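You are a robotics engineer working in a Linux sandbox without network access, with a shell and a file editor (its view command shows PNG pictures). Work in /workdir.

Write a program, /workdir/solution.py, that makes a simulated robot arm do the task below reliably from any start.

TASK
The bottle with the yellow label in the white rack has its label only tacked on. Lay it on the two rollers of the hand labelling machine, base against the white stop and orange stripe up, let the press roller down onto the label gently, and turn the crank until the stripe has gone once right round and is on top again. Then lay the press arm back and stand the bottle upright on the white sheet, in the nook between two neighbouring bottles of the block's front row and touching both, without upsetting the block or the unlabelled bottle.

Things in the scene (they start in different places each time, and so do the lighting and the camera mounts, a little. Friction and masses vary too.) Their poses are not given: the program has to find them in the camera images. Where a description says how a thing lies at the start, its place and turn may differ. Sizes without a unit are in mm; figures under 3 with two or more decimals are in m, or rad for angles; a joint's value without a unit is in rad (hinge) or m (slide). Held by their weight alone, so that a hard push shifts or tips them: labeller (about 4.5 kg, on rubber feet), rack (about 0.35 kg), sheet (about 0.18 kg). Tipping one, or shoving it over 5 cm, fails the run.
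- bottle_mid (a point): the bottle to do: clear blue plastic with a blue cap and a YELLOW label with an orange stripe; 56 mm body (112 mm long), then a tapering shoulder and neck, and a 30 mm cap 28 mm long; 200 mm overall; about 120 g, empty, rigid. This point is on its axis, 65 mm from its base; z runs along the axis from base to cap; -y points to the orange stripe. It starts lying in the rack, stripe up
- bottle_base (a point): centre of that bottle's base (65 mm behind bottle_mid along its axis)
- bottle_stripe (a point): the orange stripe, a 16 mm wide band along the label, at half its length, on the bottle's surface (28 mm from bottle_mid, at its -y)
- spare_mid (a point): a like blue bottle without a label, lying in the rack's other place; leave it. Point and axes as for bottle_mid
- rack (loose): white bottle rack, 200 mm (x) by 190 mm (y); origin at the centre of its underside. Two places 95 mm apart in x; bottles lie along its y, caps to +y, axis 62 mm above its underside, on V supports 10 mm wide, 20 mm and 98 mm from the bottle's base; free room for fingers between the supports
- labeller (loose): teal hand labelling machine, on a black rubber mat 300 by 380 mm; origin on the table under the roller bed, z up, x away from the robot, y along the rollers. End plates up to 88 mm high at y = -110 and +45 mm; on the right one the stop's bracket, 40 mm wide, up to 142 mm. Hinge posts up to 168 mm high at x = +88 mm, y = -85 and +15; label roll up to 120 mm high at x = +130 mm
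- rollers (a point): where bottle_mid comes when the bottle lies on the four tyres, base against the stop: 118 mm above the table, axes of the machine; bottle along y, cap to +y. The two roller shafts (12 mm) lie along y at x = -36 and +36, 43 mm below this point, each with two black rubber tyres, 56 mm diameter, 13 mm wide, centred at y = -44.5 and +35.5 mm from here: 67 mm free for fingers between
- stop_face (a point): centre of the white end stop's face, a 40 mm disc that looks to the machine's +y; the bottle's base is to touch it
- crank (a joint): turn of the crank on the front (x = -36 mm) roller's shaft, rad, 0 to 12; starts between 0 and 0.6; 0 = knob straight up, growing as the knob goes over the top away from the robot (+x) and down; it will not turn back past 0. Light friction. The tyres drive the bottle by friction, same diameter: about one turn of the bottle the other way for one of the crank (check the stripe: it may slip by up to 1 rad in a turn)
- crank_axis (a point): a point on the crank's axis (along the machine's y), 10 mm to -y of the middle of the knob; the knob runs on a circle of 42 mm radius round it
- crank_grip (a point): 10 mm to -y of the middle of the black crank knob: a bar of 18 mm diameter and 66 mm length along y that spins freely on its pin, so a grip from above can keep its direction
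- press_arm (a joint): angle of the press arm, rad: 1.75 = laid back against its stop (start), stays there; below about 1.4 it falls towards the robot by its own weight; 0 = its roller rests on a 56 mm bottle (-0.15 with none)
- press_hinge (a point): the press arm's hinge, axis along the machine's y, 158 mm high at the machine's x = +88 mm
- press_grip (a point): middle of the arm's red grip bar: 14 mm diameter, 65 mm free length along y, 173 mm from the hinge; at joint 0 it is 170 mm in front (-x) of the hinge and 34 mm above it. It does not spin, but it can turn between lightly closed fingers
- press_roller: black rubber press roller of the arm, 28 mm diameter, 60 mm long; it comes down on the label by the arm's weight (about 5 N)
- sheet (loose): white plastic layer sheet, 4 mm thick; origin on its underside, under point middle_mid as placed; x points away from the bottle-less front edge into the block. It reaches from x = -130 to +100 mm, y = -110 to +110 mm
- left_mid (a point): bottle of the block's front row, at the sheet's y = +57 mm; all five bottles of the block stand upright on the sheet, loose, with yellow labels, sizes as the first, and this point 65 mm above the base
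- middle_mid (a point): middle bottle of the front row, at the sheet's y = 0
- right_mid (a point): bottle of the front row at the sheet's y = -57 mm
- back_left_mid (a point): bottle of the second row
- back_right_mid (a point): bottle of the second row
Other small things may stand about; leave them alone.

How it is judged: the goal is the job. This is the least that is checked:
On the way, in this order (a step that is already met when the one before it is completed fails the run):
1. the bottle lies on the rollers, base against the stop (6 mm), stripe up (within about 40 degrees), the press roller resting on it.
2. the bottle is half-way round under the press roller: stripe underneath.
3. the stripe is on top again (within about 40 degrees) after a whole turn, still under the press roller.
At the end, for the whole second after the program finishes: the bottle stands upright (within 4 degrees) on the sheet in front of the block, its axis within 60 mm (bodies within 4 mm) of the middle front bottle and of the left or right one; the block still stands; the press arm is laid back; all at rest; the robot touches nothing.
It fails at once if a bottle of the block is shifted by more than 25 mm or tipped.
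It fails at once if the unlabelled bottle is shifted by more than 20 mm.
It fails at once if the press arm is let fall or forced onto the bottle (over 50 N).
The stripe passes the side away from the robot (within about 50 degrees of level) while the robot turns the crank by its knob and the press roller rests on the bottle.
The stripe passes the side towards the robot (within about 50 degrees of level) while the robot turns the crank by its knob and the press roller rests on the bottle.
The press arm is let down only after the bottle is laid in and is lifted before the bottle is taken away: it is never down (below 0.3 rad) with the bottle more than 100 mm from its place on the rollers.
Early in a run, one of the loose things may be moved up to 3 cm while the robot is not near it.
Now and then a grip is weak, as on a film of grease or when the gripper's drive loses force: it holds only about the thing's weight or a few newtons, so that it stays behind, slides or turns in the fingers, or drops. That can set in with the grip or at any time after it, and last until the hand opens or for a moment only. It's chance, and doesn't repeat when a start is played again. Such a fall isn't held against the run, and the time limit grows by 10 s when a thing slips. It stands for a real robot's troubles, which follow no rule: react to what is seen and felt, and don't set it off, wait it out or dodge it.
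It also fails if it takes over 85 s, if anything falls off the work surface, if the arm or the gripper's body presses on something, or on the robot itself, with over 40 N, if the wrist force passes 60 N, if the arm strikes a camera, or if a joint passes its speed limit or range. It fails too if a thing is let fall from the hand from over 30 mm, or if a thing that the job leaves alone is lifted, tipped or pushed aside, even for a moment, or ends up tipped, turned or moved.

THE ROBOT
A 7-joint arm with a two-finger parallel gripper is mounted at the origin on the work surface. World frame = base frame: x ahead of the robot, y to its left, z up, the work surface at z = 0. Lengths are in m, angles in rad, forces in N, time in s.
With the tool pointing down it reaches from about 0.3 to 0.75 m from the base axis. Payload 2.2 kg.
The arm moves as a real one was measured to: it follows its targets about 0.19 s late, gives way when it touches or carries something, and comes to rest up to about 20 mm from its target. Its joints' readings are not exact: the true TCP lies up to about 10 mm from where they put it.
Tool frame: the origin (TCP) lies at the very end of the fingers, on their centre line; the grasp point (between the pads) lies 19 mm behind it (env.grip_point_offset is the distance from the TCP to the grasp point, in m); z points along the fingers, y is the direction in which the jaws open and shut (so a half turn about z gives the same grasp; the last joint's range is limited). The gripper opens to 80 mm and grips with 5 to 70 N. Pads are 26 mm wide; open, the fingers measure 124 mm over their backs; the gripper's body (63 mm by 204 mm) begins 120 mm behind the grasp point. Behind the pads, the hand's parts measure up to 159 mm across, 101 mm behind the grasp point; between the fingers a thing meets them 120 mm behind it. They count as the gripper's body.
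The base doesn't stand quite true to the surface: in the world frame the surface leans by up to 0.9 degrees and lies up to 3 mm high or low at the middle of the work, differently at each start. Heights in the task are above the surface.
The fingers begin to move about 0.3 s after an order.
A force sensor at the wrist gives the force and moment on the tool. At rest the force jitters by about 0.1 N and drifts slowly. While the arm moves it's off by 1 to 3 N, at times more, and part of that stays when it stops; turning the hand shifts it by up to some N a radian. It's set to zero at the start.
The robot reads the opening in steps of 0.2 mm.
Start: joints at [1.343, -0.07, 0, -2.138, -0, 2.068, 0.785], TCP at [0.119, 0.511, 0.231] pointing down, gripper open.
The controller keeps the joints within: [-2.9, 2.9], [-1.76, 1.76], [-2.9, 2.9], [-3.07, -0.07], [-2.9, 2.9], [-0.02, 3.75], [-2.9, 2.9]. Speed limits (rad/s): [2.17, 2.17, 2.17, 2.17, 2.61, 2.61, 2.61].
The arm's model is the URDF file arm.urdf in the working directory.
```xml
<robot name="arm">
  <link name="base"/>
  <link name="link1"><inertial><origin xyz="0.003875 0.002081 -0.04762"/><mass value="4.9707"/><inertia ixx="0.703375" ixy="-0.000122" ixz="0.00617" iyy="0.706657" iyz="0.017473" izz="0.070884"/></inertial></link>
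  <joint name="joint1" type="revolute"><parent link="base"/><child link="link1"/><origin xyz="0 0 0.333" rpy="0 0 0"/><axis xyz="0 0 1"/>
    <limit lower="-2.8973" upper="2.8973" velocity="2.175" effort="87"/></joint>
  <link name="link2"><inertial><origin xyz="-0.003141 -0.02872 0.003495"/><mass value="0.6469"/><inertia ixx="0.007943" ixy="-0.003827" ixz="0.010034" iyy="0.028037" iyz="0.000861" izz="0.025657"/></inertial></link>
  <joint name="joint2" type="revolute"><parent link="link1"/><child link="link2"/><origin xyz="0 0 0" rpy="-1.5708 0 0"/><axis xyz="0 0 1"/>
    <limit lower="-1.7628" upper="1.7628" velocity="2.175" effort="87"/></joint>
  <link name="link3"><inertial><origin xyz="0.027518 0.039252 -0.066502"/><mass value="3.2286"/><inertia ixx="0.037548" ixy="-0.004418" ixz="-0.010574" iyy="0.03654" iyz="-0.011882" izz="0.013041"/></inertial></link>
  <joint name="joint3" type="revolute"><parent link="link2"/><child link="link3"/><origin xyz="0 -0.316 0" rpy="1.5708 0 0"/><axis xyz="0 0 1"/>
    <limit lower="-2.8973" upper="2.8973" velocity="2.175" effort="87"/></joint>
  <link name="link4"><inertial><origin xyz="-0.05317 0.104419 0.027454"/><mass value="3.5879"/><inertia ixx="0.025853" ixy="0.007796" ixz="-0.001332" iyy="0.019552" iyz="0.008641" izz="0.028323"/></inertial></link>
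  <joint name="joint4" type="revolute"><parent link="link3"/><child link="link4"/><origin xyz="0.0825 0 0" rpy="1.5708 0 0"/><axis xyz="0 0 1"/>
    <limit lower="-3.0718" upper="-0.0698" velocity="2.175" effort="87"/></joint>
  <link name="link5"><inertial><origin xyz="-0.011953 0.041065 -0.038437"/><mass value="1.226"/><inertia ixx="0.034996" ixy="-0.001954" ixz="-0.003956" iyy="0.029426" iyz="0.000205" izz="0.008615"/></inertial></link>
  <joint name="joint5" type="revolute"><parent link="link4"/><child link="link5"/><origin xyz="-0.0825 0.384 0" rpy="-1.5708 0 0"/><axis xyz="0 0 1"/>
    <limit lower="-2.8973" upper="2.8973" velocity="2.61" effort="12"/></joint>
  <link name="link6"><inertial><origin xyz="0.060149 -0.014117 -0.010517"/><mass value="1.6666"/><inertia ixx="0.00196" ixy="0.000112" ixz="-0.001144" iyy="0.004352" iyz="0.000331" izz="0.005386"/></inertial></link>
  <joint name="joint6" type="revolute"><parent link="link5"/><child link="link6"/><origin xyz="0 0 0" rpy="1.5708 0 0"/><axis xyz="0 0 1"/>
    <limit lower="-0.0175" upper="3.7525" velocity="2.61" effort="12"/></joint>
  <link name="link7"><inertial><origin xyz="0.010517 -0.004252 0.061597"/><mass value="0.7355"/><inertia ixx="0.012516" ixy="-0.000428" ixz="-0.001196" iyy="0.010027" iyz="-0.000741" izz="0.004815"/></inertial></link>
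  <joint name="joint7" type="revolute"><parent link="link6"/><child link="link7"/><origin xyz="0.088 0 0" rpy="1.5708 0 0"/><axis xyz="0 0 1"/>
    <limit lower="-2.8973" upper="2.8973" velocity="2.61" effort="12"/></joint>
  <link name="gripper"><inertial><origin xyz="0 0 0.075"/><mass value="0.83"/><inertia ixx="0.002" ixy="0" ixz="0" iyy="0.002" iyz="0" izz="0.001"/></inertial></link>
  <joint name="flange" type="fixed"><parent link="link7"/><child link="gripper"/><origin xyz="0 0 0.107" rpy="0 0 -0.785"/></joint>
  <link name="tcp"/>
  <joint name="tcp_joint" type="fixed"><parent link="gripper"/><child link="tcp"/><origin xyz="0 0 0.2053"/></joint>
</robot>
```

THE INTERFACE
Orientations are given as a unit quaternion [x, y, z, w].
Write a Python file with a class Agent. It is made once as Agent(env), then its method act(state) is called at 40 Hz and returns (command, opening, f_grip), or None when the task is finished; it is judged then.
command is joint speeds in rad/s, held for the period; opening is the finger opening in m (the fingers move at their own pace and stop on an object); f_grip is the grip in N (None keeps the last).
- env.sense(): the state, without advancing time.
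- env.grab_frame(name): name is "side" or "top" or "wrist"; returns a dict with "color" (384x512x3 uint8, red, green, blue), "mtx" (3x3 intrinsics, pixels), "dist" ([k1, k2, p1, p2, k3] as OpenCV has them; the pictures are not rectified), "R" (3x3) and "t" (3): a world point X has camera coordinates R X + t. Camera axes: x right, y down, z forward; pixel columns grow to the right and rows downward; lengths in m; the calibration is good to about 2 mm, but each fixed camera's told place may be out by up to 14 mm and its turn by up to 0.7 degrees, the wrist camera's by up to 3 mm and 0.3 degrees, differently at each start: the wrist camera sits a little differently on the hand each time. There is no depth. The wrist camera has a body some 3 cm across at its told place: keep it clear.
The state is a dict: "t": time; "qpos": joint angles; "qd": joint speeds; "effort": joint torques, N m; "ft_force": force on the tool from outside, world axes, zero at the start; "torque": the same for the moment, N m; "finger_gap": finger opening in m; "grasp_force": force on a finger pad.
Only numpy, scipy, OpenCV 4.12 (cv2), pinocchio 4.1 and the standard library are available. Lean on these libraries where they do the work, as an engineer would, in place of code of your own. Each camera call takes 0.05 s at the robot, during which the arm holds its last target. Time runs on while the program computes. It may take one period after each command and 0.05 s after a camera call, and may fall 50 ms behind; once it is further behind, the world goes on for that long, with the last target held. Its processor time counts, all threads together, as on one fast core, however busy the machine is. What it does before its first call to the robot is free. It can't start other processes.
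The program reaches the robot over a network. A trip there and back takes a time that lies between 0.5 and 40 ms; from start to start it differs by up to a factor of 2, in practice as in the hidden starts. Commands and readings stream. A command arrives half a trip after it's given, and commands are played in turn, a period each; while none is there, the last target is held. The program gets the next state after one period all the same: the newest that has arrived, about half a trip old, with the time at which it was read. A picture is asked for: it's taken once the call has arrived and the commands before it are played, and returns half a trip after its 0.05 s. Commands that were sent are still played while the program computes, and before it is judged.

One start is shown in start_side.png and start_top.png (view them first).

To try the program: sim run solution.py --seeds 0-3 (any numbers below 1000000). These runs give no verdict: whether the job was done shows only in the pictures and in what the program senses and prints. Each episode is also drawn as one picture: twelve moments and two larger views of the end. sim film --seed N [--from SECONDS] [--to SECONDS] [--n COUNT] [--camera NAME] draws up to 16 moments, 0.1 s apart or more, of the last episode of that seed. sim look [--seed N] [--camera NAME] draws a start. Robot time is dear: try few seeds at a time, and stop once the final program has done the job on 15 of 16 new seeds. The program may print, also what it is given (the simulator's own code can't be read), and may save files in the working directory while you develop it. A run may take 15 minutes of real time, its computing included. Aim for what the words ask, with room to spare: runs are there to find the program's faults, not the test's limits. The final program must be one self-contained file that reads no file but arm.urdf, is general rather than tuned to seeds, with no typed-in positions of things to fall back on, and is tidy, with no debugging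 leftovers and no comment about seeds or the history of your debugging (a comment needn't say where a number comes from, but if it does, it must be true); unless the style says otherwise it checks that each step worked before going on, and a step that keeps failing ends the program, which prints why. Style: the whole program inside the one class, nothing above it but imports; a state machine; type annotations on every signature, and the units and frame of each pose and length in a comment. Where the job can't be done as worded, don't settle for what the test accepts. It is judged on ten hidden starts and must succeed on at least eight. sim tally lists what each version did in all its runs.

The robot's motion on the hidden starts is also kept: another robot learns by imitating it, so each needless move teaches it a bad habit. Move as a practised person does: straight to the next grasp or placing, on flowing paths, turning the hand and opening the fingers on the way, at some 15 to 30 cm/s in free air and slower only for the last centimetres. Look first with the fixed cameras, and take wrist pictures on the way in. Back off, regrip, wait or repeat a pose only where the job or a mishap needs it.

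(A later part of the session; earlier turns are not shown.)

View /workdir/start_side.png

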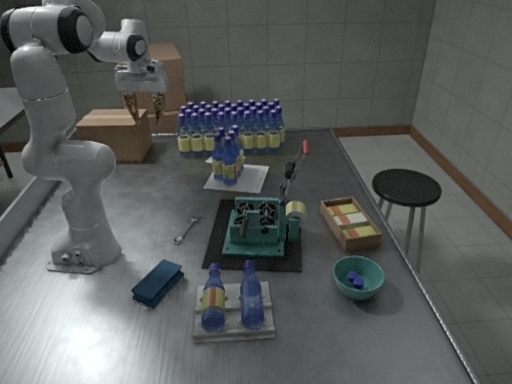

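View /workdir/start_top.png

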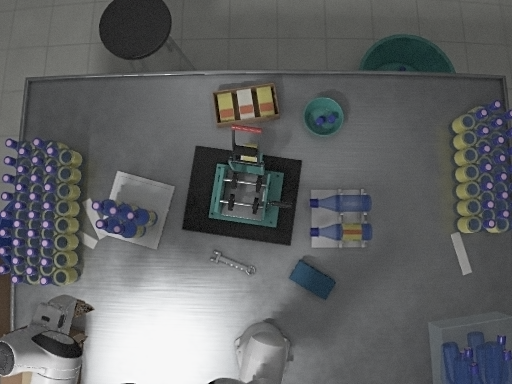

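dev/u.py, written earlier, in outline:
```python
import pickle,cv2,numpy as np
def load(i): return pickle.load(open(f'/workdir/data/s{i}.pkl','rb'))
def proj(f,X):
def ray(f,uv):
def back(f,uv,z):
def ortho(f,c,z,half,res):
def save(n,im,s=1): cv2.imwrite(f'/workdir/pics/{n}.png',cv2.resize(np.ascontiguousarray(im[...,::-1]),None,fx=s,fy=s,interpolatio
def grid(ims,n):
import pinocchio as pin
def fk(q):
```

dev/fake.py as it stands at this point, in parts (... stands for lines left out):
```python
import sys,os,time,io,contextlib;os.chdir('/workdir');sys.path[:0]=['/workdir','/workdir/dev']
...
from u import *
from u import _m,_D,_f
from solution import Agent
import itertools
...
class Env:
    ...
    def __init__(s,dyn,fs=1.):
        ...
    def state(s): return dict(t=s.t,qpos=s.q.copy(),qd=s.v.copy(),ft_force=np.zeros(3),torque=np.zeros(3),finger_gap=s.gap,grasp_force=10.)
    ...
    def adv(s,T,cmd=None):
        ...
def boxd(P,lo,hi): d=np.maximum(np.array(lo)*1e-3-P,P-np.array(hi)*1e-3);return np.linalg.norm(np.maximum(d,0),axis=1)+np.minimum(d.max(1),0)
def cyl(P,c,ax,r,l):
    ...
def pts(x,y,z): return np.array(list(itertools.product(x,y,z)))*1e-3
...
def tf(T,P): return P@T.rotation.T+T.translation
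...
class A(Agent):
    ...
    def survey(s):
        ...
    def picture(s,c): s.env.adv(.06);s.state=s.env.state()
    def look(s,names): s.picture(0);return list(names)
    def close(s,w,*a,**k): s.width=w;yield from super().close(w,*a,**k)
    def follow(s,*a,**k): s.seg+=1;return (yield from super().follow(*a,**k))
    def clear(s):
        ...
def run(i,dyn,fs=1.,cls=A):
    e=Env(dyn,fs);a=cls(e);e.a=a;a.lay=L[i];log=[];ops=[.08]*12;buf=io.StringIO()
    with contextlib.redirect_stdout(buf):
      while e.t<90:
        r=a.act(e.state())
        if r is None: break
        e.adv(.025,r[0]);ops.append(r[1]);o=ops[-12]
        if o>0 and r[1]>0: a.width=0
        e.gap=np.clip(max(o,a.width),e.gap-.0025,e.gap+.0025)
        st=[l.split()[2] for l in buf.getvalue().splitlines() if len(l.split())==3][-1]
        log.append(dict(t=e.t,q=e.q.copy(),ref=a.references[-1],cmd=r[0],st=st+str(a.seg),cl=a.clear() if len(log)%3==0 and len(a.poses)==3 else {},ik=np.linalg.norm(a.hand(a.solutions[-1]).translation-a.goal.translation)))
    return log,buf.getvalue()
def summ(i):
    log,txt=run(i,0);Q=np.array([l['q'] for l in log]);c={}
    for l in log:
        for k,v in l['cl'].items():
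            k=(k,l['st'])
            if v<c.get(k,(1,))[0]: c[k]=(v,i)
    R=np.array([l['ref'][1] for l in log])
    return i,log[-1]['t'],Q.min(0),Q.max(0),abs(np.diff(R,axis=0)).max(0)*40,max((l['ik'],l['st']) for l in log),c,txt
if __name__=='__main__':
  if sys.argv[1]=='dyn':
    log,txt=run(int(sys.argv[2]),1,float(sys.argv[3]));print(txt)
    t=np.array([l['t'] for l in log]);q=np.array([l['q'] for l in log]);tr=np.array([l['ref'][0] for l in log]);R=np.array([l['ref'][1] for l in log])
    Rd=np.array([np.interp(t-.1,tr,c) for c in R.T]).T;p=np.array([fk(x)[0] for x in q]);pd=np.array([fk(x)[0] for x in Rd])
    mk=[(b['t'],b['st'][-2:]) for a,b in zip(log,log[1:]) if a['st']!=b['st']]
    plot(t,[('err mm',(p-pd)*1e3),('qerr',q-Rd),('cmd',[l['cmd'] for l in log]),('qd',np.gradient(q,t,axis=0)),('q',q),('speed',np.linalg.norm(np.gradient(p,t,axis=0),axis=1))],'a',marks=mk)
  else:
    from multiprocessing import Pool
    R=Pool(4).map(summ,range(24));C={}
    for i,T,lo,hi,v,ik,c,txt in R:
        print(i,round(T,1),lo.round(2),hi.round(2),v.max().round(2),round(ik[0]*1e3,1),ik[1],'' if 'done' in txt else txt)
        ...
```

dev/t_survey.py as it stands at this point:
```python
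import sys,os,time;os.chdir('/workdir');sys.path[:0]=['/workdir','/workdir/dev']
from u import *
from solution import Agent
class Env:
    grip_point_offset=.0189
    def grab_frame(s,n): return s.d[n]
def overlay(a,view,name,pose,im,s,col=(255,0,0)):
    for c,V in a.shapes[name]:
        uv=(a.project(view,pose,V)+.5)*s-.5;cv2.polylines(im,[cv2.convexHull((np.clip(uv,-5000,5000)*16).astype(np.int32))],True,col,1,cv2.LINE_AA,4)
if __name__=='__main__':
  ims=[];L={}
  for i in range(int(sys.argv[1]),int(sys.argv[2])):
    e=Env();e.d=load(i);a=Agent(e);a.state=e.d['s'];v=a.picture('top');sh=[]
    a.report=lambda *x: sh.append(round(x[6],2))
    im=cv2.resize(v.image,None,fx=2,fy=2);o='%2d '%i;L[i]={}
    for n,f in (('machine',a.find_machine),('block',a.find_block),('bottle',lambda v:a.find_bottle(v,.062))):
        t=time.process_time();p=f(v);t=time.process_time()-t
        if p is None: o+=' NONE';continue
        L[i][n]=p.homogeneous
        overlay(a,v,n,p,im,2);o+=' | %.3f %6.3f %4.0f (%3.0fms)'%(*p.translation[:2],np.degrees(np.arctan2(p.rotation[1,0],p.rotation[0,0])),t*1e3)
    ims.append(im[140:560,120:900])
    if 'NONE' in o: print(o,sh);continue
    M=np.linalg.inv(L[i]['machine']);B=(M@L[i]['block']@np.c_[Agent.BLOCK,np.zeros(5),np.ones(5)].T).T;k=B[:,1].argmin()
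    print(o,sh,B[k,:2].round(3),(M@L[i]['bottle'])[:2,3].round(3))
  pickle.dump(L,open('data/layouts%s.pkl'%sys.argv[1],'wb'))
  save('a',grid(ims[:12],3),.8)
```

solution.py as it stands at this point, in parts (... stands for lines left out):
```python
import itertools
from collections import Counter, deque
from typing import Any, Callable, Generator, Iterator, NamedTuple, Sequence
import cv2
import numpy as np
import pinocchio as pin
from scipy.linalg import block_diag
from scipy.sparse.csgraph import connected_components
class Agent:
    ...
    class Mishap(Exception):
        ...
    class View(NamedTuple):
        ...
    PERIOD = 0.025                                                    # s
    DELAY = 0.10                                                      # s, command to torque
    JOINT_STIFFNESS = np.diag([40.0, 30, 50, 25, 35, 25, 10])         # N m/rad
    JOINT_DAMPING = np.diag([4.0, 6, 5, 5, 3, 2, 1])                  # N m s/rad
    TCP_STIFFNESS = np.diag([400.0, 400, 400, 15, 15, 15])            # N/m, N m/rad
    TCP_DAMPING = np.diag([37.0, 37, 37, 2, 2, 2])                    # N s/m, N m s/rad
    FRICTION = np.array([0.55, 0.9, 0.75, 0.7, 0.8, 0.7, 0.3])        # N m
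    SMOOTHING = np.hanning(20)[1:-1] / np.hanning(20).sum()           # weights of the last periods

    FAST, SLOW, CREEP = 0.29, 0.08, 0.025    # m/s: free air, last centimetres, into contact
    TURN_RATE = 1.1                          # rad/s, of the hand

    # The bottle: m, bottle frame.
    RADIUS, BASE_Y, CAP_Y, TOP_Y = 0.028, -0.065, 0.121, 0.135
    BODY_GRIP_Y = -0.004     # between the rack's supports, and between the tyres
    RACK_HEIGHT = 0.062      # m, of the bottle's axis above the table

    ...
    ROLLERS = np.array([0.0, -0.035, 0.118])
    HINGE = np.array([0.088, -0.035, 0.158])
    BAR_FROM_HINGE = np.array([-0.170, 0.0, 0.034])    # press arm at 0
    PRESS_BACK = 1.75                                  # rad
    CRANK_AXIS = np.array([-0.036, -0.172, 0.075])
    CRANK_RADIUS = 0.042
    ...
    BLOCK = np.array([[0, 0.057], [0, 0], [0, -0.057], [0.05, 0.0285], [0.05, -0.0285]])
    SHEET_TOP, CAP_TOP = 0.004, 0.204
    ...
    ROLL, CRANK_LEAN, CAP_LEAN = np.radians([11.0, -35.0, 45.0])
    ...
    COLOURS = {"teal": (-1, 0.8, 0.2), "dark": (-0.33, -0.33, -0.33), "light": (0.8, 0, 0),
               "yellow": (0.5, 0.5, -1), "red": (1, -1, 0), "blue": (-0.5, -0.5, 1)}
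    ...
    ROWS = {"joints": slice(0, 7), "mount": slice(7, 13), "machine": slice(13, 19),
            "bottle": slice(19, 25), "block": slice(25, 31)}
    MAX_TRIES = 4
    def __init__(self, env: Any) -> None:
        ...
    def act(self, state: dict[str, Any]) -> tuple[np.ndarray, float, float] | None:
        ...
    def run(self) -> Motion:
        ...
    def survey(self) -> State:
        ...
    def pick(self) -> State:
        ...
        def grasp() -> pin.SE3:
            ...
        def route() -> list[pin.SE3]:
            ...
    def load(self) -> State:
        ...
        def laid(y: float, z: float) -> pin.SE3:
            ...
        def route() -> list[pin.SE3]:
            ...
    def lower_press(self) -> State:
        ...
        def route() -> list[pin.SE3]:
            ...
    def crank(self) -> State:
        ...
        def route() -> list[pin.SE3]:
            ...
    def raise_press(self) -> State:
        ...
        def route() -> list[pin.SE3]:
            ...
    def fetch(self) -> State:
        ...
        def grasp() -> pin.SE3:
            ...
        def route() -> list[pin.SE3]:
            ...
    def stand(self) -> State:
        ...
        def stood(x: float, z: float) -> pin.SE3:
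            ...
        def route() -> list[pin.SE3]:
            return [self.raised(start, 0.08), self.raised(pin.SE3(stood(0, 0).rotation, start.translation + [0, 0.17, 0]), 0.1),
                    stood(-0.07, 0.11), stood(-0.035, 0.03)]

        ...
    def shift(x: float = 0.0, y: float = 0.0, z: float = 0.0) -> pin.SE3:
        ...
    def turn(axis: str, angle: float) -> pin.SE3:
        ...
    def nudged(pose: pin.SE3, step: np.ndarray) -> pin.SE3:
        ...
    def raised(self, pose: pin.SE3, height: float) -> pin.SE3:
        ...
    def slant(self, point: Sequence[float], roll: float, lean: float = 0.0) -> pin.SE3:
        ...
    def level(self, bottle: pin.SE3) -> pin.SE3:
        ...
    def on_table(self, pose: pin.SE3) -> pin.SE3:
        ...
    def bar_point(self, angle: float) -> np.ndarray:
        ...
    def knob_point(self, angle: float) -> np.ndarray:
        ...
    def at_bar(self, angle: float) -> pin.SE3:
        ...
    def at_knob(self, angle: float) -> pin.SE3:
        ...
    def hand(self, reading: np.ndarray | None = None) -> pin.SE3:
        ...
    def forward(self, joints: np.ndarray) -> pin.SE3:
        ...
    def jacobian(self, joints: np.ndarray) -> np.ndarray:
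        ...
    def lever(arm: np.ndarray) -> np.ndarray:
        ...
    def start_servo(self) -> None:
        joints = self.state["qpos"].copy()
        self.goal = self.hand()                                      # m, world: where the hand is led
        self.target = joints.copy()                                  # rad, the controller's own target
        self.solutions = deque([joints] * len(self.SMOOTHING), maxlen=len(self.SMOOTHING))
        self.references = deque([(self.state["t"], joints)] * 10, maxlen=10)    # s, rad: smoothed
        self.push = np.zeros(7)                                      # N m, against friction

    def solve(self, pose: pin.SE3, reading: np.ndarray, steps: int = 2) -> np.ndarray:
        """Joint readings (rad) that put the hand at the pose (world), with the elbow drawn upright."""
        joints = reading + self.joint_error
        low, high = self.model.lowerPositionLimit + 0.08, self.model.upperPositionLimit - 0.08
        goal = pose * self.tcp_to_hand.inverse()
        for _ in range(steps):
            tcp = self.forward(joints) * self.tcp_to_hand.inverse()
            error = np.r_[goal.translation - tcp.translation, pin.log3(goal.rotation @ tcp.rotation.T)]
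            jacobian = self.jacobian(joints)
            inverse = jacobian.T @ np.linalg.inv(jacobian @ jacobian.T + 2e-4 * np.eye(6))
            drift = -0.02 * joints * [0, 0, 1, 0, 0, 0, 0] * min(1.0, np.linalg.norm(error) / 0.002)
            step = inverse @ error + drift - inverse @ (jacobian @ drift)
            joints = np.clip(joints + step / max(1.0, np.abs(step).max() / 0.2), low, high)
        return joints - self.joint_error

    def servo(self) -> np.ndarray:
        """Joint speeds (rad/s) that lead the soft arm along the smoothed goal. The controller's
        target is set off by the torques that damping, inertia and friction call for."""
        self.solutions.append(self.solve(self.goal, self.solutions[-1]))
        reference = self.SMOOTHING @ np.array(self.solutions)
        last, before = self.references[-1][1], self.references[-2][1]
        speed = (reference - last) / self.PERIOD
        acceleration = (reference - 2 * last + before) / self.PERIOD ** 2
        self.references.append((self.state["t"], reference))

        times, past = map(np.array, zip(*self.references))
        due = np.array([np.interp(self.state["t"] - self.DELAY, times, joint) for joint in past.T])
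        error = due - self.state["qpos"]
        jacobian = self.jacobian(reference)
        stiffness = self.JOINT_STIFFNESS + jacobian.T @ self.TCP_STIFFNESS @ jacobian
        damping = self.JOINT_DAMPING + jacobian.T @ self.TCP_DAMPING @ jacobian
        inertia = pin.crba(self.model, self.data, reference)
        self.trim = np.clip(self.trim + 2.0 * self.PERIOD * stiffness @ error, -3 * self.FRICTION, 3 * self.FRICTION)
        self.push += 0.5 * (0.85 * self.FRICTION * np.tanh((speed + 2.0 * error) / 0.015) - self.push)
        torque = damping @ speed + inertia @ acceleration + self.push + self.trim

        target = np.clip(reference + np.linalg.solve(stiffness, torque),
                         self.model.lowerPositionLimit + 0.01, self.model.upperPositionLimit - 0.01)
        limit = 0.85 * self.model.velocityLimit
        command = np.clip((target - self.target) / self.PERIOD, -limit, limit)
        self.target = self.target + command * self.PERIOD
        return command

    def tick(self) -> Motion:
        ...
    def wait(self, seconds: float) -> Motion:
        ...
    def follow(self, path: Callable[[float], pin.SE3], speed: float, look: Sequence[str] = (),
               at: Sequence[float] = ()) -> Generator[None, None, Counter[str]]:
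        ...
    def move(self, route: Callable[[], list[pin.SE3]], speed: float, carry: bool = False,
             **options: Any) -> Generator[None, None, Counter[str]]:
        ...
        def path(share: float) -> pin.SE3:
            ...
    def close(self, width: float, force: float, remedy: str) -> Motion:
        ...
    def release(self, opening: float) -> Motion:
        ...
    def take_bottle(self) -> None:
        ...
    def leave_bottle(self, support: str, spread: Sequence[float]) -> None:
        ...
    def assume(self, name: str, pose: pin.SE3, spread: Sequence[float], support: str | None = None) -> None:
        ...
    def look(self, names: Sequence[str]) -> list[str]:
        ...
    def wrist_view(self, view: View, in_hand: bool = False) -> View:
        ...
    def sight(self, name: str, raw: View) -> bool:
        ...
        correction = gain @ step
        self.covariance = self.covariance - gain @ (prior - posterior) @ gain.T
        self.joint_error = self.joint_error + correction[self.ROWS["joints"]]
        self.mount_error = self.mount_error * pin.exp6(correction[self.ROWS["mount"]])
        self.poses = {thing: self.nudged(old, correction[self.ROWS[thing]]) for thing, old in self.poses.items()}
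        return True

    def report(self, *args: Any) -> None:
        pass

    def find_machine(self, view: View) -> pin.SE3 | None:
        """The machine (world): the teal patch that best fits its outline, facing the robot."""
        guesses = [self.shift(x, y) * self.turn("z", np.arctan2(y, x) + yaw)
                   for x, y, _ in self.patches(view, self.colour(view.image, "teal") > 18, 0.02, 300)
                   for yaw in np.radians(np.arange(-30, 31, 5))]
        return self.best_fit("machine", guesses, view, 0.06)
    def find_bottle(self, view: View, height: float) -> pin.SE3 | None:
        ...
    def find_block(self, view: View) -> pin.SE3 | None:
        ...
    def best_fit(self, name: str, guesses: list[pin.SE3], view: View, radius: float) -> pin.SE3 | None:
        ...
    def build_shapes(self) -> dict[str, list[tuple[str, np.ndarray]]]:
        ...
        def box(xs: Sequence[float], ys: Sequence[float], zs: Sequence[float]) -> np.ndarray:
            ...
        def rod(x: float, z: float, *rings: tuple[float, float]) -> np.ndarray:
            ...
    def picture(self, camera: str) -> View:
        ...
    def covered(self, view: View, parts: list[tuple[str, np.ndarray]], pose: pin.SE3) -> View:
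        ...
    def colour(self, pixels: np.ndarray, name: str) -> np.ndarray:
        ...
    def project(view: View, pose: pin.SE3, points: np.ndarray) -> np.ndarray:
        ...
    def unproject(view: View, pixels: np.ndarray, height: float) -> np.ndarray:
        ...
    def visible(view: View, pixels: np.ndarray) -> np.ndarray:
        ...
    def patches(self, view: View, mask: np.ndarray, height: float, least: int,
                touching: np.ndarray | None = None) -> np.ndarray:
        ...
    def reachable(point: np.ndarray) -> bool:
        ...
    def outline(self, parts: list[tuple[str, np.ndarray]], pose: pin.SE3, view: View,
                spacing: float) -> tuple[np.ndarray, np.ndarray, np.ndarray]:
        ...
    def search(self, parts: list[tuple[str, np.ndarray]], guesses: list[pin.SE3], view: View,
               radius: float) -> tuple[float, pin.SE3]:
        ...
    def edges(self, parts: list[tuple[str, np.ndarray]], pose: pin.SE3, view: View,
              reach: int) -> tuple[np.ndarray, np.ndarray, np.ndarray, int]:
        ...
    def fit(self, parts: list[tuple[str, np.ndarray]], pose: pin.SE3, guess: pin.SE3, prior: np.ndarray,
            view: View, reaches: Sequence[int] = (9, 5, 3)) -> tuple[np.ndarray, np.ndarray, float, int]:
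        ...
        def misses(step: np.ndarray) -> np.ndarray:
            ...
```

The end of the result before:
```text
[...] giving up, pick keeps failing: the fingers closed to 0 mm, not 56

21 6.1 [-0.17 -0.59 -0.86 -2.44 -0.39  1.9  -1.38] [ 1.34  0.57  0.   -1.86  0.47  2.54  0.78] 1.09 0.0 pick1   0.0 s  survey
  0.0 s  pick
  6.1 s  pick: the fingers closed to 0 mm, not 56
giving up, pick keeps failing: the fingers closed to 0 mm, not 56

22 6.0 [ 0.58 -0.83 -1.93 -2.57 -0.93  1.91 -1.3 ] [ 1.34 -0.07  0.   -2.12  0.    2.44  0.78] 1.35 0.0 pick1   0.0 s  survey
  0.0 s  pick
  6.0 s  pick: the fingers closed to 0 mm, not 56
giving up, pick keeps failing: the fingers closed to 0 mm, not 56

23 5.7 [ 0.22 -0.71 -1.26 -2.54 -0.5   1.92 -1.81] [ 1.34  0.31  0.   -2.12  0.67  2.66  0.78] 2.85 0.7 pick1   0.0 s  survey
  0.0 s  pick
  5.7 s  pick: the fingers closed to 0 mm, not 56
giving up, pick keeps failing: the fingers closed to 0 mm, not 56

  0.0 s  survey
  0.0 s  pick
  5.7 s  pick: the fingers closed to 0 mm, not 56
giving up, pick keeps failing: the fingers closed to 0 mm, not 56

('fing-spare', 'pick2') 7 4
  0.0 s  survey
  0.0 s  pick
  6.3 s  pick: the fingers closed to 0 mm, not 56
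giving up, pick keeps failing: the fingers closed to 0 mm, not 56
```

```bash
cd /workdir; python3 - <<'E'
s=open('/workdir/solution.py').read()
a=s.index("            inverse = jacobian.T @");b=s.index("            joints = np.clip(joints + step")
s=s[:a]+'''            system = np.block([[posture + 0.2 * np.eye(7), jacobian.T], [jacobian, -2e-5 * np.eye(6)]])
            step = np.linalg.solve(system, np.r_[-posture @ joints, error])[:7]
'''+s[b:]
s=s.replace('''        goal = pose * self.tcp_to_hand.inverse()
''','''        goal = pose * self.tcp_to_hand.inverse()
        posture = np.diag([0, 0, 1.0, 0, 0.15, 0, 0])    # cost of twisting upper arm and forearm
''')
open('/workdir/solution.py','w').write(s)
s=open('dev/fake.py').read()
s=s.replace("        if o>0 and r[1]>0: a.width=0\n","").replace("max(o,a.width)","o or a.width").replace("'' if 'done' in txt else txt","'' if 'done' in txt else txt[-80:]")
open('dev/fake.py','w').write(s)
E
python3 dev/fake.py kin; python3 dev/fake.py dyn 0 1 >/dev/null
```

```text
0 39.0 [-0.85 -0.72 -0.04 -2.74 -0.6   1.62 -1.98] [ 1.34  0.5   0.04 -1.66  0.83  2.7   0.78] 1.81 0.0 crank14 
1 38.5 [-0.56 -0.57 -0.03 -2.78 -0.6   1.47 -1.77] [ 1.34  0.71  0.06 -1.17  0.7   2.71  0.78] 1.82 0.0 crank14 
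2 39.0 [-0.8  -0.68 -0.04 -2.61 -0.59  1.57 -1.69] [ 1.34  0.62  0.05 -1.5   0.8   2.67  0.78] 1.76 0.0 crank14 
3 38.5 [-0.7  -0.63 -0.04 -2.6  -0.7   1.4  -1.72] [ 1.34  0.72  0.05 -1.13  0.66  2.66  0.78] 1.4 0.0 crank14 
4 38.1 [-0.66 -0.77 -0.04 -2.73 -0.55  1.52 -1.7 ] [ 1.34  0.64  0.04 -1.54  0.96  2.87  0.78] 1.92 0.0 crank14 
5 38.4 [-0.65 -0.63 -0.04 -2.71 -0.61  1.43 -1.74] [ 1.34  0.77  0.06 -1.07  0.68  2.77  0.78] 1.77 0.0 crank14 
6 38.3 [-0.62 -0.63 -0.03 -2.8  -0.58  1.55 -1.85] [ 1.34  0.5   0.04 -1.51  0.72  2.71  0.78] 1.89 0.0 crank14 
7 39.2 [-0.76 -0.65 -0.04 -2.6  -0.57  1.53 -1.68] [ 1.34  0.67  0.05 -1.49  0.79  2.66  0.78] 1.82 0.0 crank16 
8 38.9 [-0.64 -0.58 -0.03 -2.79 -0.6   1.63 -1.77] [ 1.34  0.59  0.05 -1.68  0.86  2.71  0.78] 1.83 0.0 crank14 
9 38.5 [-0.58 -0.56 -0.04 -2.57 -0.7   1.61 -1.71] [ 1.34  0.62  0.05 -1.41  0.78  2.66  0.78] 1.4 0.0 crank14 
10 38.8 [-0.75 -0.65 -0.04 -2.69 -0.62  1.63 -2.05] [ 1.34  0.52  0.04 -1.61  0.83  2.69  0.78] 1.73 0.0 crank14 
11 38.7 [-0.84 -0.74 -0.03 -2.75 -0.59  1.42 -2.  ] [ 1.34  0.66  0.05 -1.25  0.68  2.71  0.78] 1.83 0.0 crank14 
12 38.5 [-0.6  -0.58 -0.04 -2.71 -0.57  1.56 -1.73] [ 1.34  0.57  0.05 -1.53  0.79  2.69  0.78] 1.9 0.0 crank14 
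13 38.3 [-0.63 -0.67 -0.05 -2.61 -0.59  1.42 -1.67] [ 1.34  0.73  0.06 -1.1   0.69  2.77  0.78] 1.75 0.0 crank16 
14 38.8 [-0.81 -0.69 -0.04 -2.57 -0.83  1.37 -1.91] [ 1.34  0.75  0.04 -1.4   0.6   2.64  0.78] 1.77 0.0 fetch24 
15 38.5 [-0.56 -0.56 -0.04 -2.68 -0.55  1.53 -1.71] [ 1.34  0.63  0.06 -1.31  0.75  2.68  0.78] 1.91 0.0 crank14 
16 39.2 [-0.77 -0.66 -0.04 -2.64 -0.62  1.61 -1.71] [ 1.34  0.6   0.05 -1.5   0.78  2.68  0.78] 1.69 0.0 crank14 
17 38.6 [-0.66 -0.61 -0.03 -2.74 -0.65  1.68 -1.76] [ 1.34  0.48  0.04 -1.69  0.89  2.7   0.78] 1.66 0.0 crank14 
18 38.6 [-0.61 -0.59 -0.04 -2.72 -0.53  1.51 -1.73] [ 1.34  0.61  0.04 -1.59  0.82  2.69  0.78] 2.02 0.0 crank14 
19 38.4 [-0.64 -0.63 -0.04 -2.65 -0.56  1.53 -1.7 ] [ 1.34  0.64  0.04 -1.54  0.78  2.71  0.78] 1.9 0.0 crank14 
20 39.2 [-0.96 -0.78 -0.02 -2.85 -0.7   1.66 -2.12] [ 1.34  0.52  0.03 -1.79  0.8   2.72  0.78] 1.53 0.0 crank14 
21 38.7 [-0.57 -0.55 -0.04 -2.62 -0.58  1.15 -1.69] [ 1.34  1.15  0.11 -0.43  0.71  2.67  0.78] 2.14 27.5 stand26 
22 38.4 [-0.77 -0.71 -0.03 -2.77 -0.69  1.63 -1.9 ] [ 1.34  0.48  0.04 -1.57  0.78  2.71  0.78] 1.54 0.0 crank14 
23 38.2 [-0.57 -0.63 -0.03 -2.76 -0.52  1.52 -1.74] [ 1.34  0.58  0.05 -1.47  0.81  2.75  0.78] 2.04 0.0 crank14 
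  0.0 s  survey
  0.0 s  pick
  5.2 s  load
  9.1 s  lower_press
 15.8 s  crank
 23.9 s  raise_press
 29.4 s  fetch
 32.5 s  stand
final [-0.0462  0.0285  0.068 ]
 38.3 s  done

('fing-spare', 'pick2') 7 0
('fing-spare', 'load3') 15 21
('fing-spare', 'load4') 15 14
('bot-press', 'load4') 21 8
('fing-mach', 'load5') 21 20
('bot-mach', 'load5') 10 7
('body-press', 'load6') 16 14
('fing-mach', 'load6') 12 20
('bot-mach', 'load6') -2 23
('body-press', 'lower_press7') 16 14
('fing-mach', 'lower_press7') 11 5
('body-press', 'lower_press8') 18 20
('fing-mach', 'lower_press8') 15 18
('fing-press', 'lower_press9') 21 23
('fing-bar', 'lower_press9') 2 23
('fing-press', 'lower_press10') 21 14
('fing-bar', 'lower_press10') -2 13
('fing-press', 'lower_press11') 21 23
('fing-bar', 'lower_press11') -2 13
('fing-press', 'lower_press12') 21 23
('fing-bar', 'lower_press12') -2 8
('fing-press', 'crank13') 21 15
('fing-bar', 'crank13') 2 18
('fing-press', 'crank14') 21 14
('fing-bar', 'crank14') 14 6
('fing-knob', 'crank15') -5 20
('body-knob', 'crank16') 20 7
('fing-mach', 'crank16') 6 4
('fing-knob', 'crank16') -10 20
('fing-table', 'crank16') 12 14
('fing-spare', 'crank16') 7 5
('fing-knob', 'raise_press17') -7 13
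('fing-knob', 'raise_press18') 1 23
('fing-press', 'raise_press19') 21 18
('fing-bar', 'raise_press19') -3 20
('fing-press', 'raise_press20') 21 23
('fing-bar', 'raise_press20') -3 22
('fing-press', 'raise_press21') 21 14
('fing-bar', 'raise_press21') -1 15
('fing-press', 'fetch22') 21 14
('fing-bar', 'fetch22') 3 15
('fing-press', 'fetch23') 15 14
('fing-bar', 'fetch23') 13 0
('bot-mach', 'stand25') 0 14
('bot-mach', 'stand26') 0 14
('bot-table', 'stand27') 15 21
('bot-block', 'stand27') 19 21
('fing-block', 'stand28') 4 21
('bot-table', 'stand28') 3 21
('bot-block', 'stand28') -1 21
('fing-block', 'stand29') 1 11
```

View /workdir/pics/a.png

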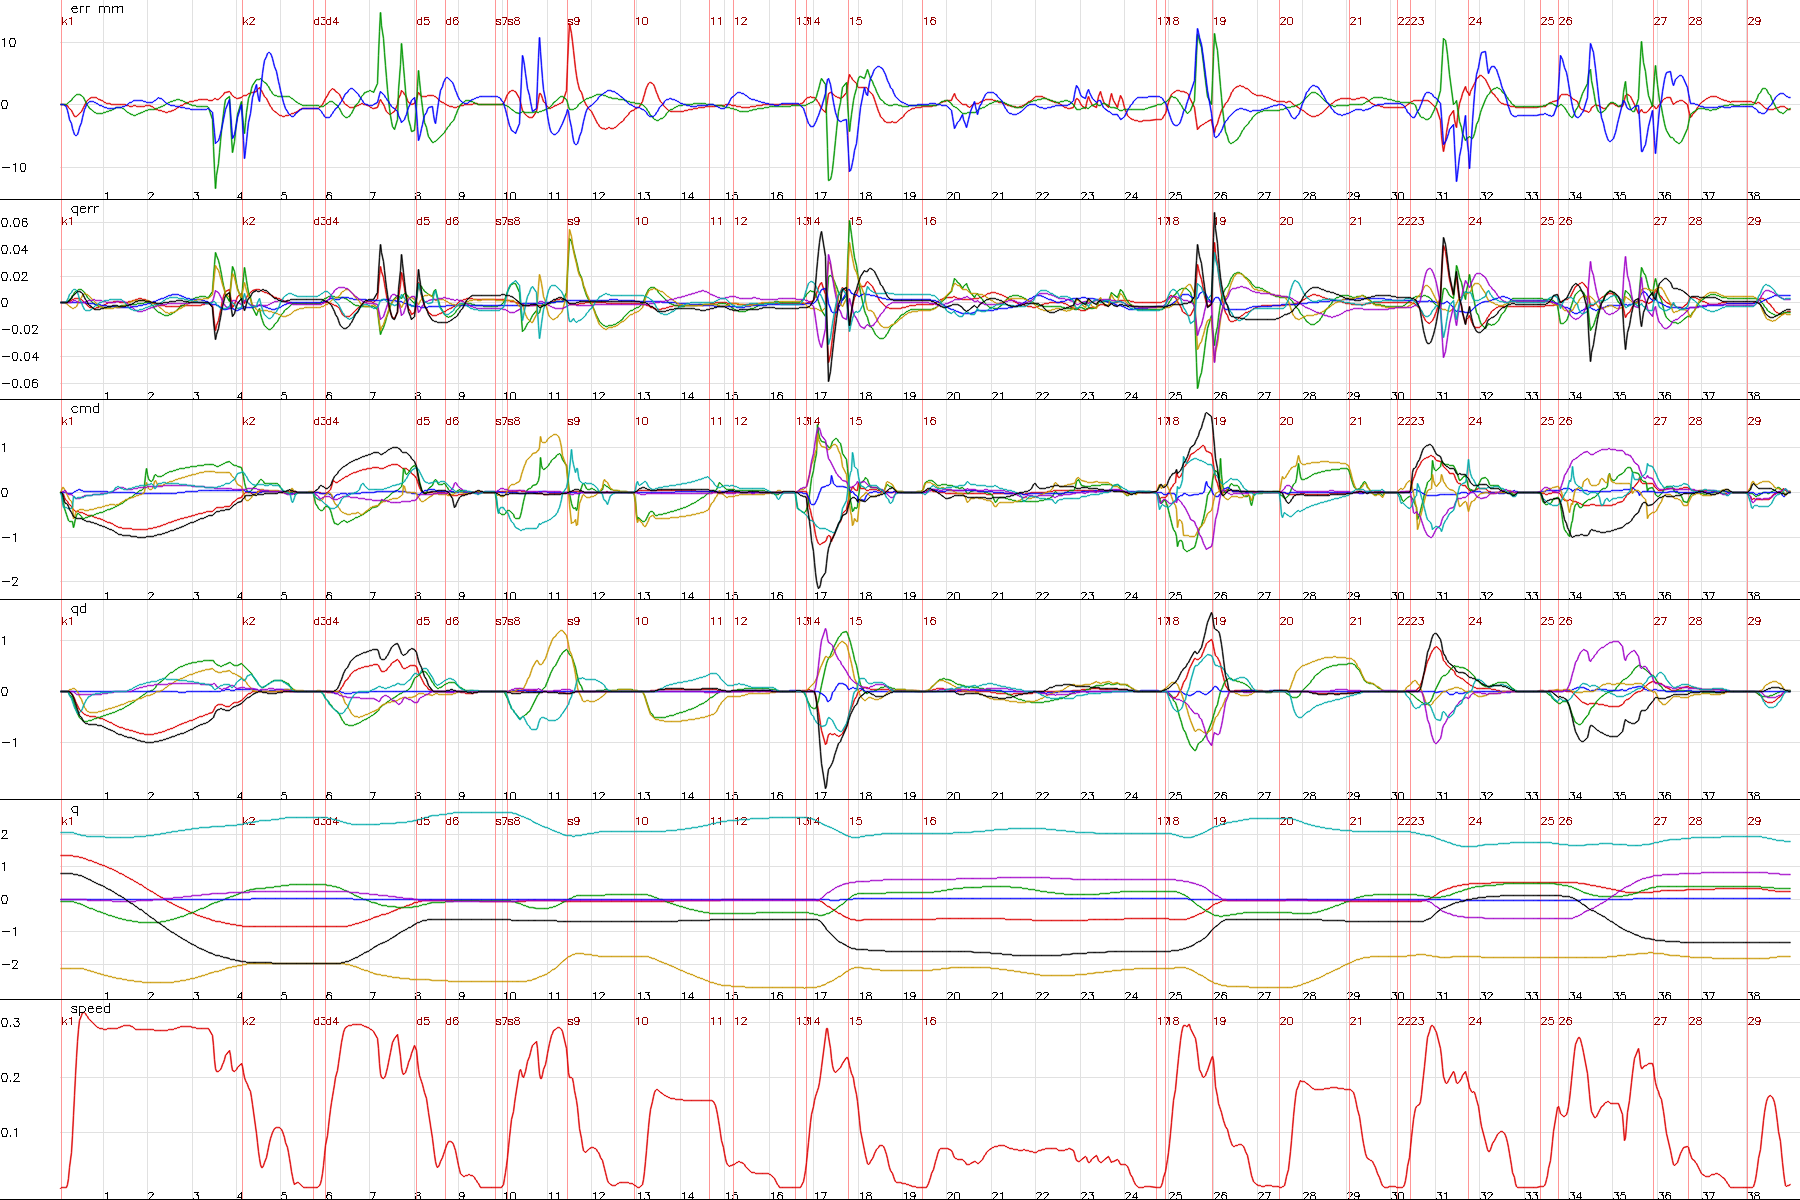

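```bash
cd /workdir; python3 - <<'E'
import re
s=open('/workdir/solution.py').read()
s=re.sub(r"        self.report\(.*\n","",s).replace('''    def report(self, *args: Any) -> None:
        pass

''','')
s=s.replace('''        self.trim = np.clip(self.trim + 2.0 * self.PERIOD * stiffness @ error, -3 * self.FRICTION, 3 * self.FRICTION)
''','''        paused = np.diff(times).max() > 2 * self.PERIOD    # for a picture, and the arm coasted on
        gain = 2.5 / (1 + (np.abs(speed).max() / (0.1 if paused else 0.6)) ** 2)
        self.trim = np.clip(self.trim + gain * self.PERIOD * stiffness @ error, -3 * self.FRICTION, 3 * self.FRICTION)
''').replace("* 10, maxlen=10)","* 16, maxlen=16)").replace("TURN_RATE = 1.1 ","TURN_RATE = 0.9 ")
s=s.replace('''start.translation + [0, 0.17, 0]), 0.1),
                    stood(-0.07, 0.11), stood(-0.035, 0.03)]''','''start.translation + [0, 0.15, 0]), 0.16),
                    stood(-0.045, 0.10) * self.shift(), stood(-0.035, 0.03)]''')
open('/workdir/solution.py','w').write(s)
E
cat > dev/wrap.py <<'E'

_Base=Agent
import pickle as _pk, time as _tm, traceback as _tb, os as _os
class Agent(_Base):
    def __init__(s,env):
        super().__init__(env);s.L=[];s.V=[];s.FIT=[];s.tag=None;s.seg=0;s.cpu=0
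    def follow(s,*a,**k):
        s.seg+=1;return (yield from super().follow(*a,**k))
    def picture(s,c):
        v=super().picture(c)
        if s.tag is None and c=='top': s.tag='%06d'%(int(abs(v.camera.inverse().translation[0])*1e9+.001)%1000000);print('TAG',s.tag)
        s.V.append(dict(t=s.state['t'],cam=c,img=v.image,T=v.camera.homogeneous,mtx=v.mtx,dist=v.dist,state=s.state,seg=s.seg,held=s.held,je=s.joint_error.copy(),me=s.mount_error.homogeneous,poses={k:p.homogeneous for k,p in s.poses.items()},cov=s.covariance.copy()))
        return v
    def fit(s,parts,pose,guess,prior,view,*a,**k):
        r=super().fit(parts,pose,guess,prior,view,*a,**k)
        s.FIT.append(dict(v=len(s.V)-1,name=([k for k,p in s.shapes.items() if p is parts]+['part'])[0],parts=parts,cam=view.camera.homogeneous,pose=pose.homogeneous,step=r[0],post=r[1],prior=prior,share=r[2],count=r[3],hid=view.hidden))
        return r
    def act(s,st):
        c=_tm.process_time()
        try: r=super().act(st)
        except Exception: print(_tb.format_exc());r=None
        if r is None or st['t']>100:
            _pk.dump(dict(L=s.L,V=s.V,FIT=s.FIT,h2c=s.hand_to_camera.homogeneous),open('data/run_%s.pkl'%s.tag,'wb'));return None
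        s.L.append(dict(st,ref=s.references[-1][1],goal=s.goal.homogeneous,cmd=r[0],op=r[1],seg=s.seg,je=s.joint_error.copy(),trim=s.trim,cpu=_tm.process_time()-c,poses={k:p.homogeneous for k,p in s.poses.items()}))
        return r
E
cat > dev/go.sh <<'E'
#!/bin/bash
cd /workdir; cat solution.py dev/wrap.py $2 > dev/logged.py; sim run dev/logged.py --seeds $1 > dev/last.log; cat dev/last.log >> dev/all.log
python3 - <<'P'
import re,os
t=open('dev/last.log').read()
for s,tag in re.findall(r'seed (\d+):.*?TAG (\d+)',t,re.S):
    if os.path.exists(f'data/run_{tag}.pkl'): os.rename(f'data/run_{tag}.pkl',f'data/r{s}.pkl')
t=re.sub(r'\n\s+(\d+\.\d) s  (\w+)(?=\n)',r' \2@\1',t);print(re.sub(r'  printed:\n\s+|TAG \d+|\(forces smoothed.*?\)','',t))
P
E
chmod +x dev/go.sh; cat > dev/an.py <<'E'
import sys,os;os.chdir('/workdir');sys.path[:0]=['/workdir','/workdir/dev']
from u import *
from solution import Agent
class Env: grip_point_offset=.0189
a=Agent(Env())
def R(i): return pickle.load(open(f'data/r{i}.pkl','rb'))
def fits(r,t0=0,t1=999):
    for f in r['FIT']:
        v=r['V'][f['v']]
        if t0<=v['t']<=t1: print('%2d %5.2f s%-2d %-7s%s sh %.2f n %3d'%(f['v'],v['t'],v['seg'],f['name'],'H' if v['held'] else ' ',f['share'],f['count']),(f['step'][:3]*1e3).round(1),np.degrees(f['step'][3:]).round(1),'chi %.0f'%(f['step']@np.linalg.solve(f['prior'],f['step'])),'sd',(np.sqrt(np.diag(f['post']))*[1e3,1e3,1e3,57,57,57]).round(1))
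def pics(r,idx,name='a',n=4,s=1,over=True):
    ims=[]
    for i in idx:
        v=r['V'][i];im=cv2.resize(v['img'],None,fx=s,fy=s,interpolation=cv2.INTER_CUBIC)
        for f in r['FIT']:
            if f['v']==i and over:
                view=a.View(0,pin.SE3(f['cam']),v['mtx'],v['dist'],0);p=a.nudged(pin.SE3(f['pose']),f['step'])
                for c,V in f['parts']:
                    uv=(a.project(view,p,V)+.5)*s-.5;cv2.polylines(im,[cv2.convexHull((np.clip(uv,-5000,5000)*16).astype(np.int32))],True,(255,0,0) if f['name']!='bottle' else (0,255,0),1,cv2.LINE_AA,4)
        cv2.putText(im,'%d t=%.1f'%(i,v['t']),(4,16),0,.55,(255,255,0),2);ims.append(im)
    save(name,grid(ims,n))
def curves(r,name='b',t0=0,t1=999):
    L=[l for l in r['L'] if t0<=l['t']<=t1];g=lambda k:np.array([l[k] for l in L]);t=g('t');q=g('qpos')
    Rd=np.array([np.interp(t-.1,t,c) for c in g('ref').T]).T;p=np.array([fk(x)[0] for x in q]);pd=np.array([fk(x)[0] for x in Rd])
    Rs=np.array([fk(x)[1] for x in q]);F=g('ft_force');A=np.array([l for l in [fk(l['qpos'])[1] for l in r['L']]]);FF=np.array([l['ft_force'] for l in r['L']])
    from scipy.optimize import least_squares
    x=least_squares(lambda x:(A@x[:3]+x[3:]-FF).ravel(),np.zeros(6),loss='cauchy').x
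    mk=[(b['t'],str(b['seg'])) for c,b in zip(L,L[1:]) if c['seg']!=b['seg']]
    plot(t,[('err mm',np.clip((p-pd)*1e3,-10,10)),('F',F-Rs@x[:3]-x[3:]),('gap mm, grip N',np.c_[g('finger_gap')*1e3,g('grasp_force')]),('qd',g('qd')),('speed',np.linalg.norm(np.gradient(p,t,axis=0),axis=1)),('je',g('je')),('cpu',g('cpu'))],name,marks=mk)
E
dev/go.sh 0; cd dev; python3 -c "
from an import *
r=R(0);fits(r);n=len(r['V']);print(n);pics(r,range(1,min(n,21)),'a');pics(r,range(21,n),'c');curves(r)"
```

```text
seed 0: ran (41.43 s, 0.09 s of it while the program computed)
  peaks : {'wrist_N': 14.08, 'joint_speed': 0.67}
  printed: survey@0.0
     pick@0.1 load@5.9 lower_press@10.0 crank@16.9 raise_press@24.9 fetch@30.7 stand@34.0
    final [-0.04688228  0.02830796  0.06909243] done@40.0
seed 0 drawn, picture: /workdir/pics/film_28_0.png
1 run

 0  0.00 s0  machine  sh 0.76 n 201 [-1.   4.4  3.8] [ 0.  -0.  -0.9] chi 1 sd [0.7 0.5 3.6 0.3 0.3 0.3]
 0  0.00 s0  block    sh 1.00 n  50 [ 0.5 -0.2 -0.2] [-0.   0.   0.2] chi 0 sd [1.6 3.  6.5 0.3 0.3 1.3]
 0  0.00 s0  bottle   sh 0.54 n  39 [ 0.1 -0.1 -0.1] [ 0.  -0.  -0.6] chi 0 sd [1.9 2.4 6.6 0.3 0.3 1.8]
 1  3.48 s1  bottle   sh 0.53 n  86 [ -0.1 -14.9   2.6] [-0.6  0.6  1.8] chi 1 sd [0.4 1.3 2.2 0.6 0.9 0.4]
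 2  3.86 s1  bottle   sh 0.66 n 152 [-1.6  1.8 -1.2] [ 0. -0.  0.] chi 5 sd [0.2 0.4 0.8 0.4 0.5 0.2]
 3  4.11 s1  bottle   sh 0.60 n 159 [-0.1  1.2  0.3] [0.2 0.  0. ] chi 3 sd [0.2 0.2 0.6 0.3 0.4 0.2]
 4  4.43 s2  bottle   sh 0.60 n 179 [0.3 0.5 0.2] [-0.   0.1  0.1] chi 1 sd [0.1 0.2 0.5 0.3 0.3 0.1]
 5  7.27 s4  bottle H sh 0.71 n 179 [ 0.   0.1 -0.4] [ 0.4 -0.5 -0.2] chi 0 sd [0.2 0.1 0.4 0.3 0.3 0.1]
 5  7.27 s4  machineH sh 0.63 n 119 [  2.6 -24.2   4.4] [0.1 0.1 0.2] chi 2 sd [0.5 0.2 1.2 0.3 0.4 0.2]
 6  7.72 s4  bottle H sh 0.70 n 174 [-0. -0. -0.] [ 0.1 -0.  -0. ] chi 0 sd [0.2 0.1 0.3 0.2 0.2 0.1]
 6  7.72 s4  machineH sh 0.67 n 278 [-0.2  0.8  0.1] [ 0.  -0.1  0. ] chi 1 sd [0.2 0.2 0.6 0.1 0.2 0.1]
 7  8.09 s4  bottle H sh 0.70 n 175 [-0. -0. -0.] [ 0. -0.  0.] chi 0 sd [0.2 0.1 0.3 0.2 0.2 0.1]
 7  8.09 s4  machineH sh 0.52 n 215 [ 0.2 -0.   0.5] [ 0. -0. -0.] chi 0 sd [0.2 0.2 0.4 0.1 0.1 0.1]
 8  8.47 s5  bottle H sh 0.69 n 172 [ 0.  -0.  -0.1] [0. 0. 0.] chi 0 sd [0.2 0.1 0.3 0.2 0.2 0.1]
 8  8.47 s5  machineH sh 0.56 n 193 [ 0.3 -0.5  0.5] [ 0.1  0.  -0. ] chi 2 sd [0.2 0.1 0.3 0.1 0.1 0.1]
 9 10.47 s8  bottle   sh 0.61 n 206 [ 0.5  0.7 -0.1] [0.9 2.3 0. ] chi 2 sd [0.1 0.2 0.4 0.3 0.3 0.1]
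 9 10.47 s8  machine  sh 0.34 n 238 [ 0.3 -0.2 -0.4] [ 0.  -0.2 -0.1] chi 3 sd [0.1 0.1 0.2 0.1 0.1 0.1]
10 10.85 s8  bottle   sh 0.57 n 140 [-0.5  0.3 -0.1] [ 0.1 -0.  -0. ] chi 1 sd [0.1 0.3 0.6 0.3 0.3 0.1]
10 10.85 s8  machine  sh 0.42 n 239 [-0.3  0.2 -0. ] [ 0.1 -0.  -0. ] chi 1 sd [0.1 0.1 0.3 0.1 0.1 0.1]
11 11.53 s8  bottle   sh 0.57 n 109 [-1.2 -0.2  0.3] [-0. -0. -0.] chi 2 sd [0.2 0.3 0.6 0.3 0.3 0.1]
11 11.53 s8  machine  sh 0.55 n 258 [-0.4 -0.1  0.1] [0. 0. 0.] chi 1 sd [0.2 0.2 0.4 0.1 0.1 0.1]
12 17.48 s14 machine  sh 0.43 n 227 [-0.2  0.  -0.1] [ 0.1 -0.  -0. ] chi 1 sd [0.2 0.2 0.3 0.1 0.1 0.1]
13 17.96 s14 machine  sh 0.42 n 281 [-0.3 -0.2 -0.5] [-0. -0. -0.] chi 1 sd [0.2 0.2 0.4 0.1 0.1 0.1]
14 18.36 s15 bottle   sh 0.21 n  32 [-0.2 -0.1  0.1] [-0.  0. -0.] chi 0 sd [0.2 0.6 0.8 0.3 0.3 0.1]
15 20.41 s16 bottle   sh 0.28 n  39 [-0.1 -0.2  0.1] [ 0.  0. -0.] chi 0 sd [0.2 0.6 0.7 0.3 0.3 0.1]
16 20.66 s16 bottle   sh 0.24 n  29 [-0.  -0.2 -0.1] [ 0.  0. -0.] chi 0 sd [0.2 0.6 0.6 0.3 0.3 0.2]
17 20.92 s16 bottle   sh 0.25 n  27 [-0.1 -0.1  0. ] [-0.  0. -0.] chi 0 sd [0.3 0.6 0.6 0.3 0.3 0.2]
18 23.14 s16 bottle   sh 0.13 n  16 [-0.5  0.  -0.4] [ 0.  0. -0.] chi 1 sd [0.3 0.6 0.7 0.3 0.3 0.2]
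19 23.39 s16 bottle   sh 0.18 n  26 [-0.6  0.1 -0.4] [ 0.   0.1 -0. ] chi 1 sd [0.3 0.6 0.6 0.3 0.3 0.1]
20 23.64 s16 bottle   sh 0.17 n  27 [-0.4  0.1 -0. ] [-0.  0. -0.] chi 1 sd [0.2 0.6 0.7 0.3 0.3 0.1]
21 23.90 s16 bottle   sh 0.20 n  33 [-0.3 -0.  -0.1] [ 0.  0. -0.] chi 0 sd [0.2 0.6 0.7 0.3 0.3 0.1]
22 24.10 s16 bottle   sh 0.20 n  32 [-0.3 -0.1 -0.3] [ 0.  0. -0.] chi 0 sd [0.2 0.5 0.7 0.3 0.3 0.1]
25 25.86 s18 machine  sh 0.44 n 275 [-0.1  0.1 -0.4] [-0.  -0.  -0.1] chi 1 sd [0.2 0.2 0.4 0.1 0.1 0.1]
26 26.28 s18 machine  sh 0.47 n 241 [-0.   0.1 -0.3] [-0. -0.  0.] chi 0 sd [0.2 0.2 0.3 0.1 0.1 0.1]
27 31.63 s23 machine  sh 0.61 n 276 [-0.4 -0.6  0.4] [0.1 0.  0. ] chi 3 sd [0.2 0.2 0.4 0.1 0.1 0.1]
27 31.63 s23 bottle   sh 0.35 n  44 [-0.2  0.8  0.1] [ -0.  -15.9  -0. ] chi 1 sd [0.5 0.5 1.1 0.3 1.4 0.3]
28 31.93 s23 machine  sh 0.54 n 323 [-0.6 -0.4  0.1] [ 0.  0. -0.] chi 2 sd [0.2 0.2 0.4 0.1 0.1 0.1]
28 31.93 s23 bottle   sh 0.47 n  90 [-0.5  1.1  1.4] [ -0.3 -14.4  -0.1] chi 4 sd [0.4 0.7 0.9 0.3 1.1 0.2]
29 32.22 s23 machine  sh 0.50 n 336 [-0.4 -0.6  0.3] [-0. -0. -0.] chi 2 sd [0.2 0.3 0.3 0.1 0.1 0.1]
29 32.22 s23 bottle   sh 0.49 n 107 [0.  0.5 1. ] [-0.3  0.3 -0.1] chi 3 sd [0.3 0.8 0.7 0.2 0.8 0.1]
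30 32.62 s24 bottle   sh 0.35 n  66 [0.1 0.4 0.5] [-0.2  0.1 -0.1] chi 2 sd [0.3 0.8 0.5 0.2 0.6 0.1]
31 33.97 s25 bottle H sh 0.36 n  24 [ 1.3 -0.  -0.4] [ 0.1 -1.1  0.1] chi 1 sd [1.2 0.7 1.9 0.8 0.4 0.8]
32 34.34 s25 bottle H sh 0.35 n  23 [1.6 0.1 0.2] [ 0.  -0.8  0.1] chi 1 sd [1.2 0.7 1.9 0.8 0.5 0.8]
33 35.10 s26 bottle H sh 0.33 n  22 [ 1.5 -0.2 -0.3] [ 0.1 -0.9  0.2] chi 1 sd [1.5 0.8 1.9 0.9 0.6 0.8]
33 35.10 s26 block  H sh 0.00 n   0 [-1.2 -4.7  0. ] [-0.  0.  0.] chi 0 sd [25.  25.   1.7  0.2  0.2  3.4]
34 36.02 s26 bottle H sh 0.33 n  22 [ 1.8 -0.2  0.8] [ 0.  -0.6  0.1] chi 1 sd [1.5 0.8 1.9 0.8 0.5 0.8]
34 36.02 s26 block  H sh 0.32 n   8 [-34.  -52.3  -0.1] [ 0.  -0.  -0.1] chi 6 sd [1.1 1.5 1.7 0.2 0.2 1.4]
35 36.45 s26 bottle H sh 0.35 n  24 [ 0.4 -0.2  0.5] [ 0.  -1.3  0. ] chi 1 sd [1.3 0.7 2.  0.9 0.5 0.8]
35 36.45 s26 block  H sh 0.84 n  53 [-9.  -2.2  0.3] [ 0.  -0.   0.4] chi 0 sd [0.8 1.1 1.4 0.2 0.2 0.4]
36 36.77 s26 bottle H sh 0.23 n  15 [ 2.1 -0.1  1.4] [-0.1 -0.4 -0.1] chi 1 sd [1.7 0.8 2.2 0.9 0.6 0.9]
36 36.77 s26 block  H sh 0.93 n  67 [ 0.2 -0.7  0.8] [ 0.  -0.   0.1] chi 1 sd [0.8 0.9 1.  0.2 0.2 0.3]
37 37.18 s27 bottle H sh 0.21 n  14 [ 2.1 -0.1  1.5] [-0.1 -0.4 -0.1] chi 1 sd [1.7 0.8 2.2 0.9 0.6 0.9]
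37 37.18 s27 block  H sh 1.00 n  90 [ 0.4 -0.5  0.5] [ 0.  -0.   0.1] chi 1 sd [0.7 0.7 0.6 0.2 0.2 0.2]
38 37.56 s27 bottle H sh 0.23 n  15 [ 2.1 -0.2  1.4] [-0.1 -0.3 -0.1] chi 1 sd [1.7 0.8 2.2 0.9 0.6 0.9]
38 37.56 s27 block  H sh 1.00 n  97 [ 0.2 -0.3  0.1] [ 0. -0.  0.] chi 0 sd [0.6 0.7 0.4 0.2 0.1 0.2]
40 39.98 s29 bottle   sh 0.36 n  55 [ 2.3 -3.6  0.1] [-0.1 -0.   0.1] chi 2 sd [0.6 0.4 1.1 0.2 0.2 1.5]
40 39.98 s29 block    sh 1.00 n  79 [ 0.1 -0.1 -0.1] [ 0. -0. -0.] chi 0 sd [0.6 0.7 0.5 0.2 0.1 0.2]
41
```

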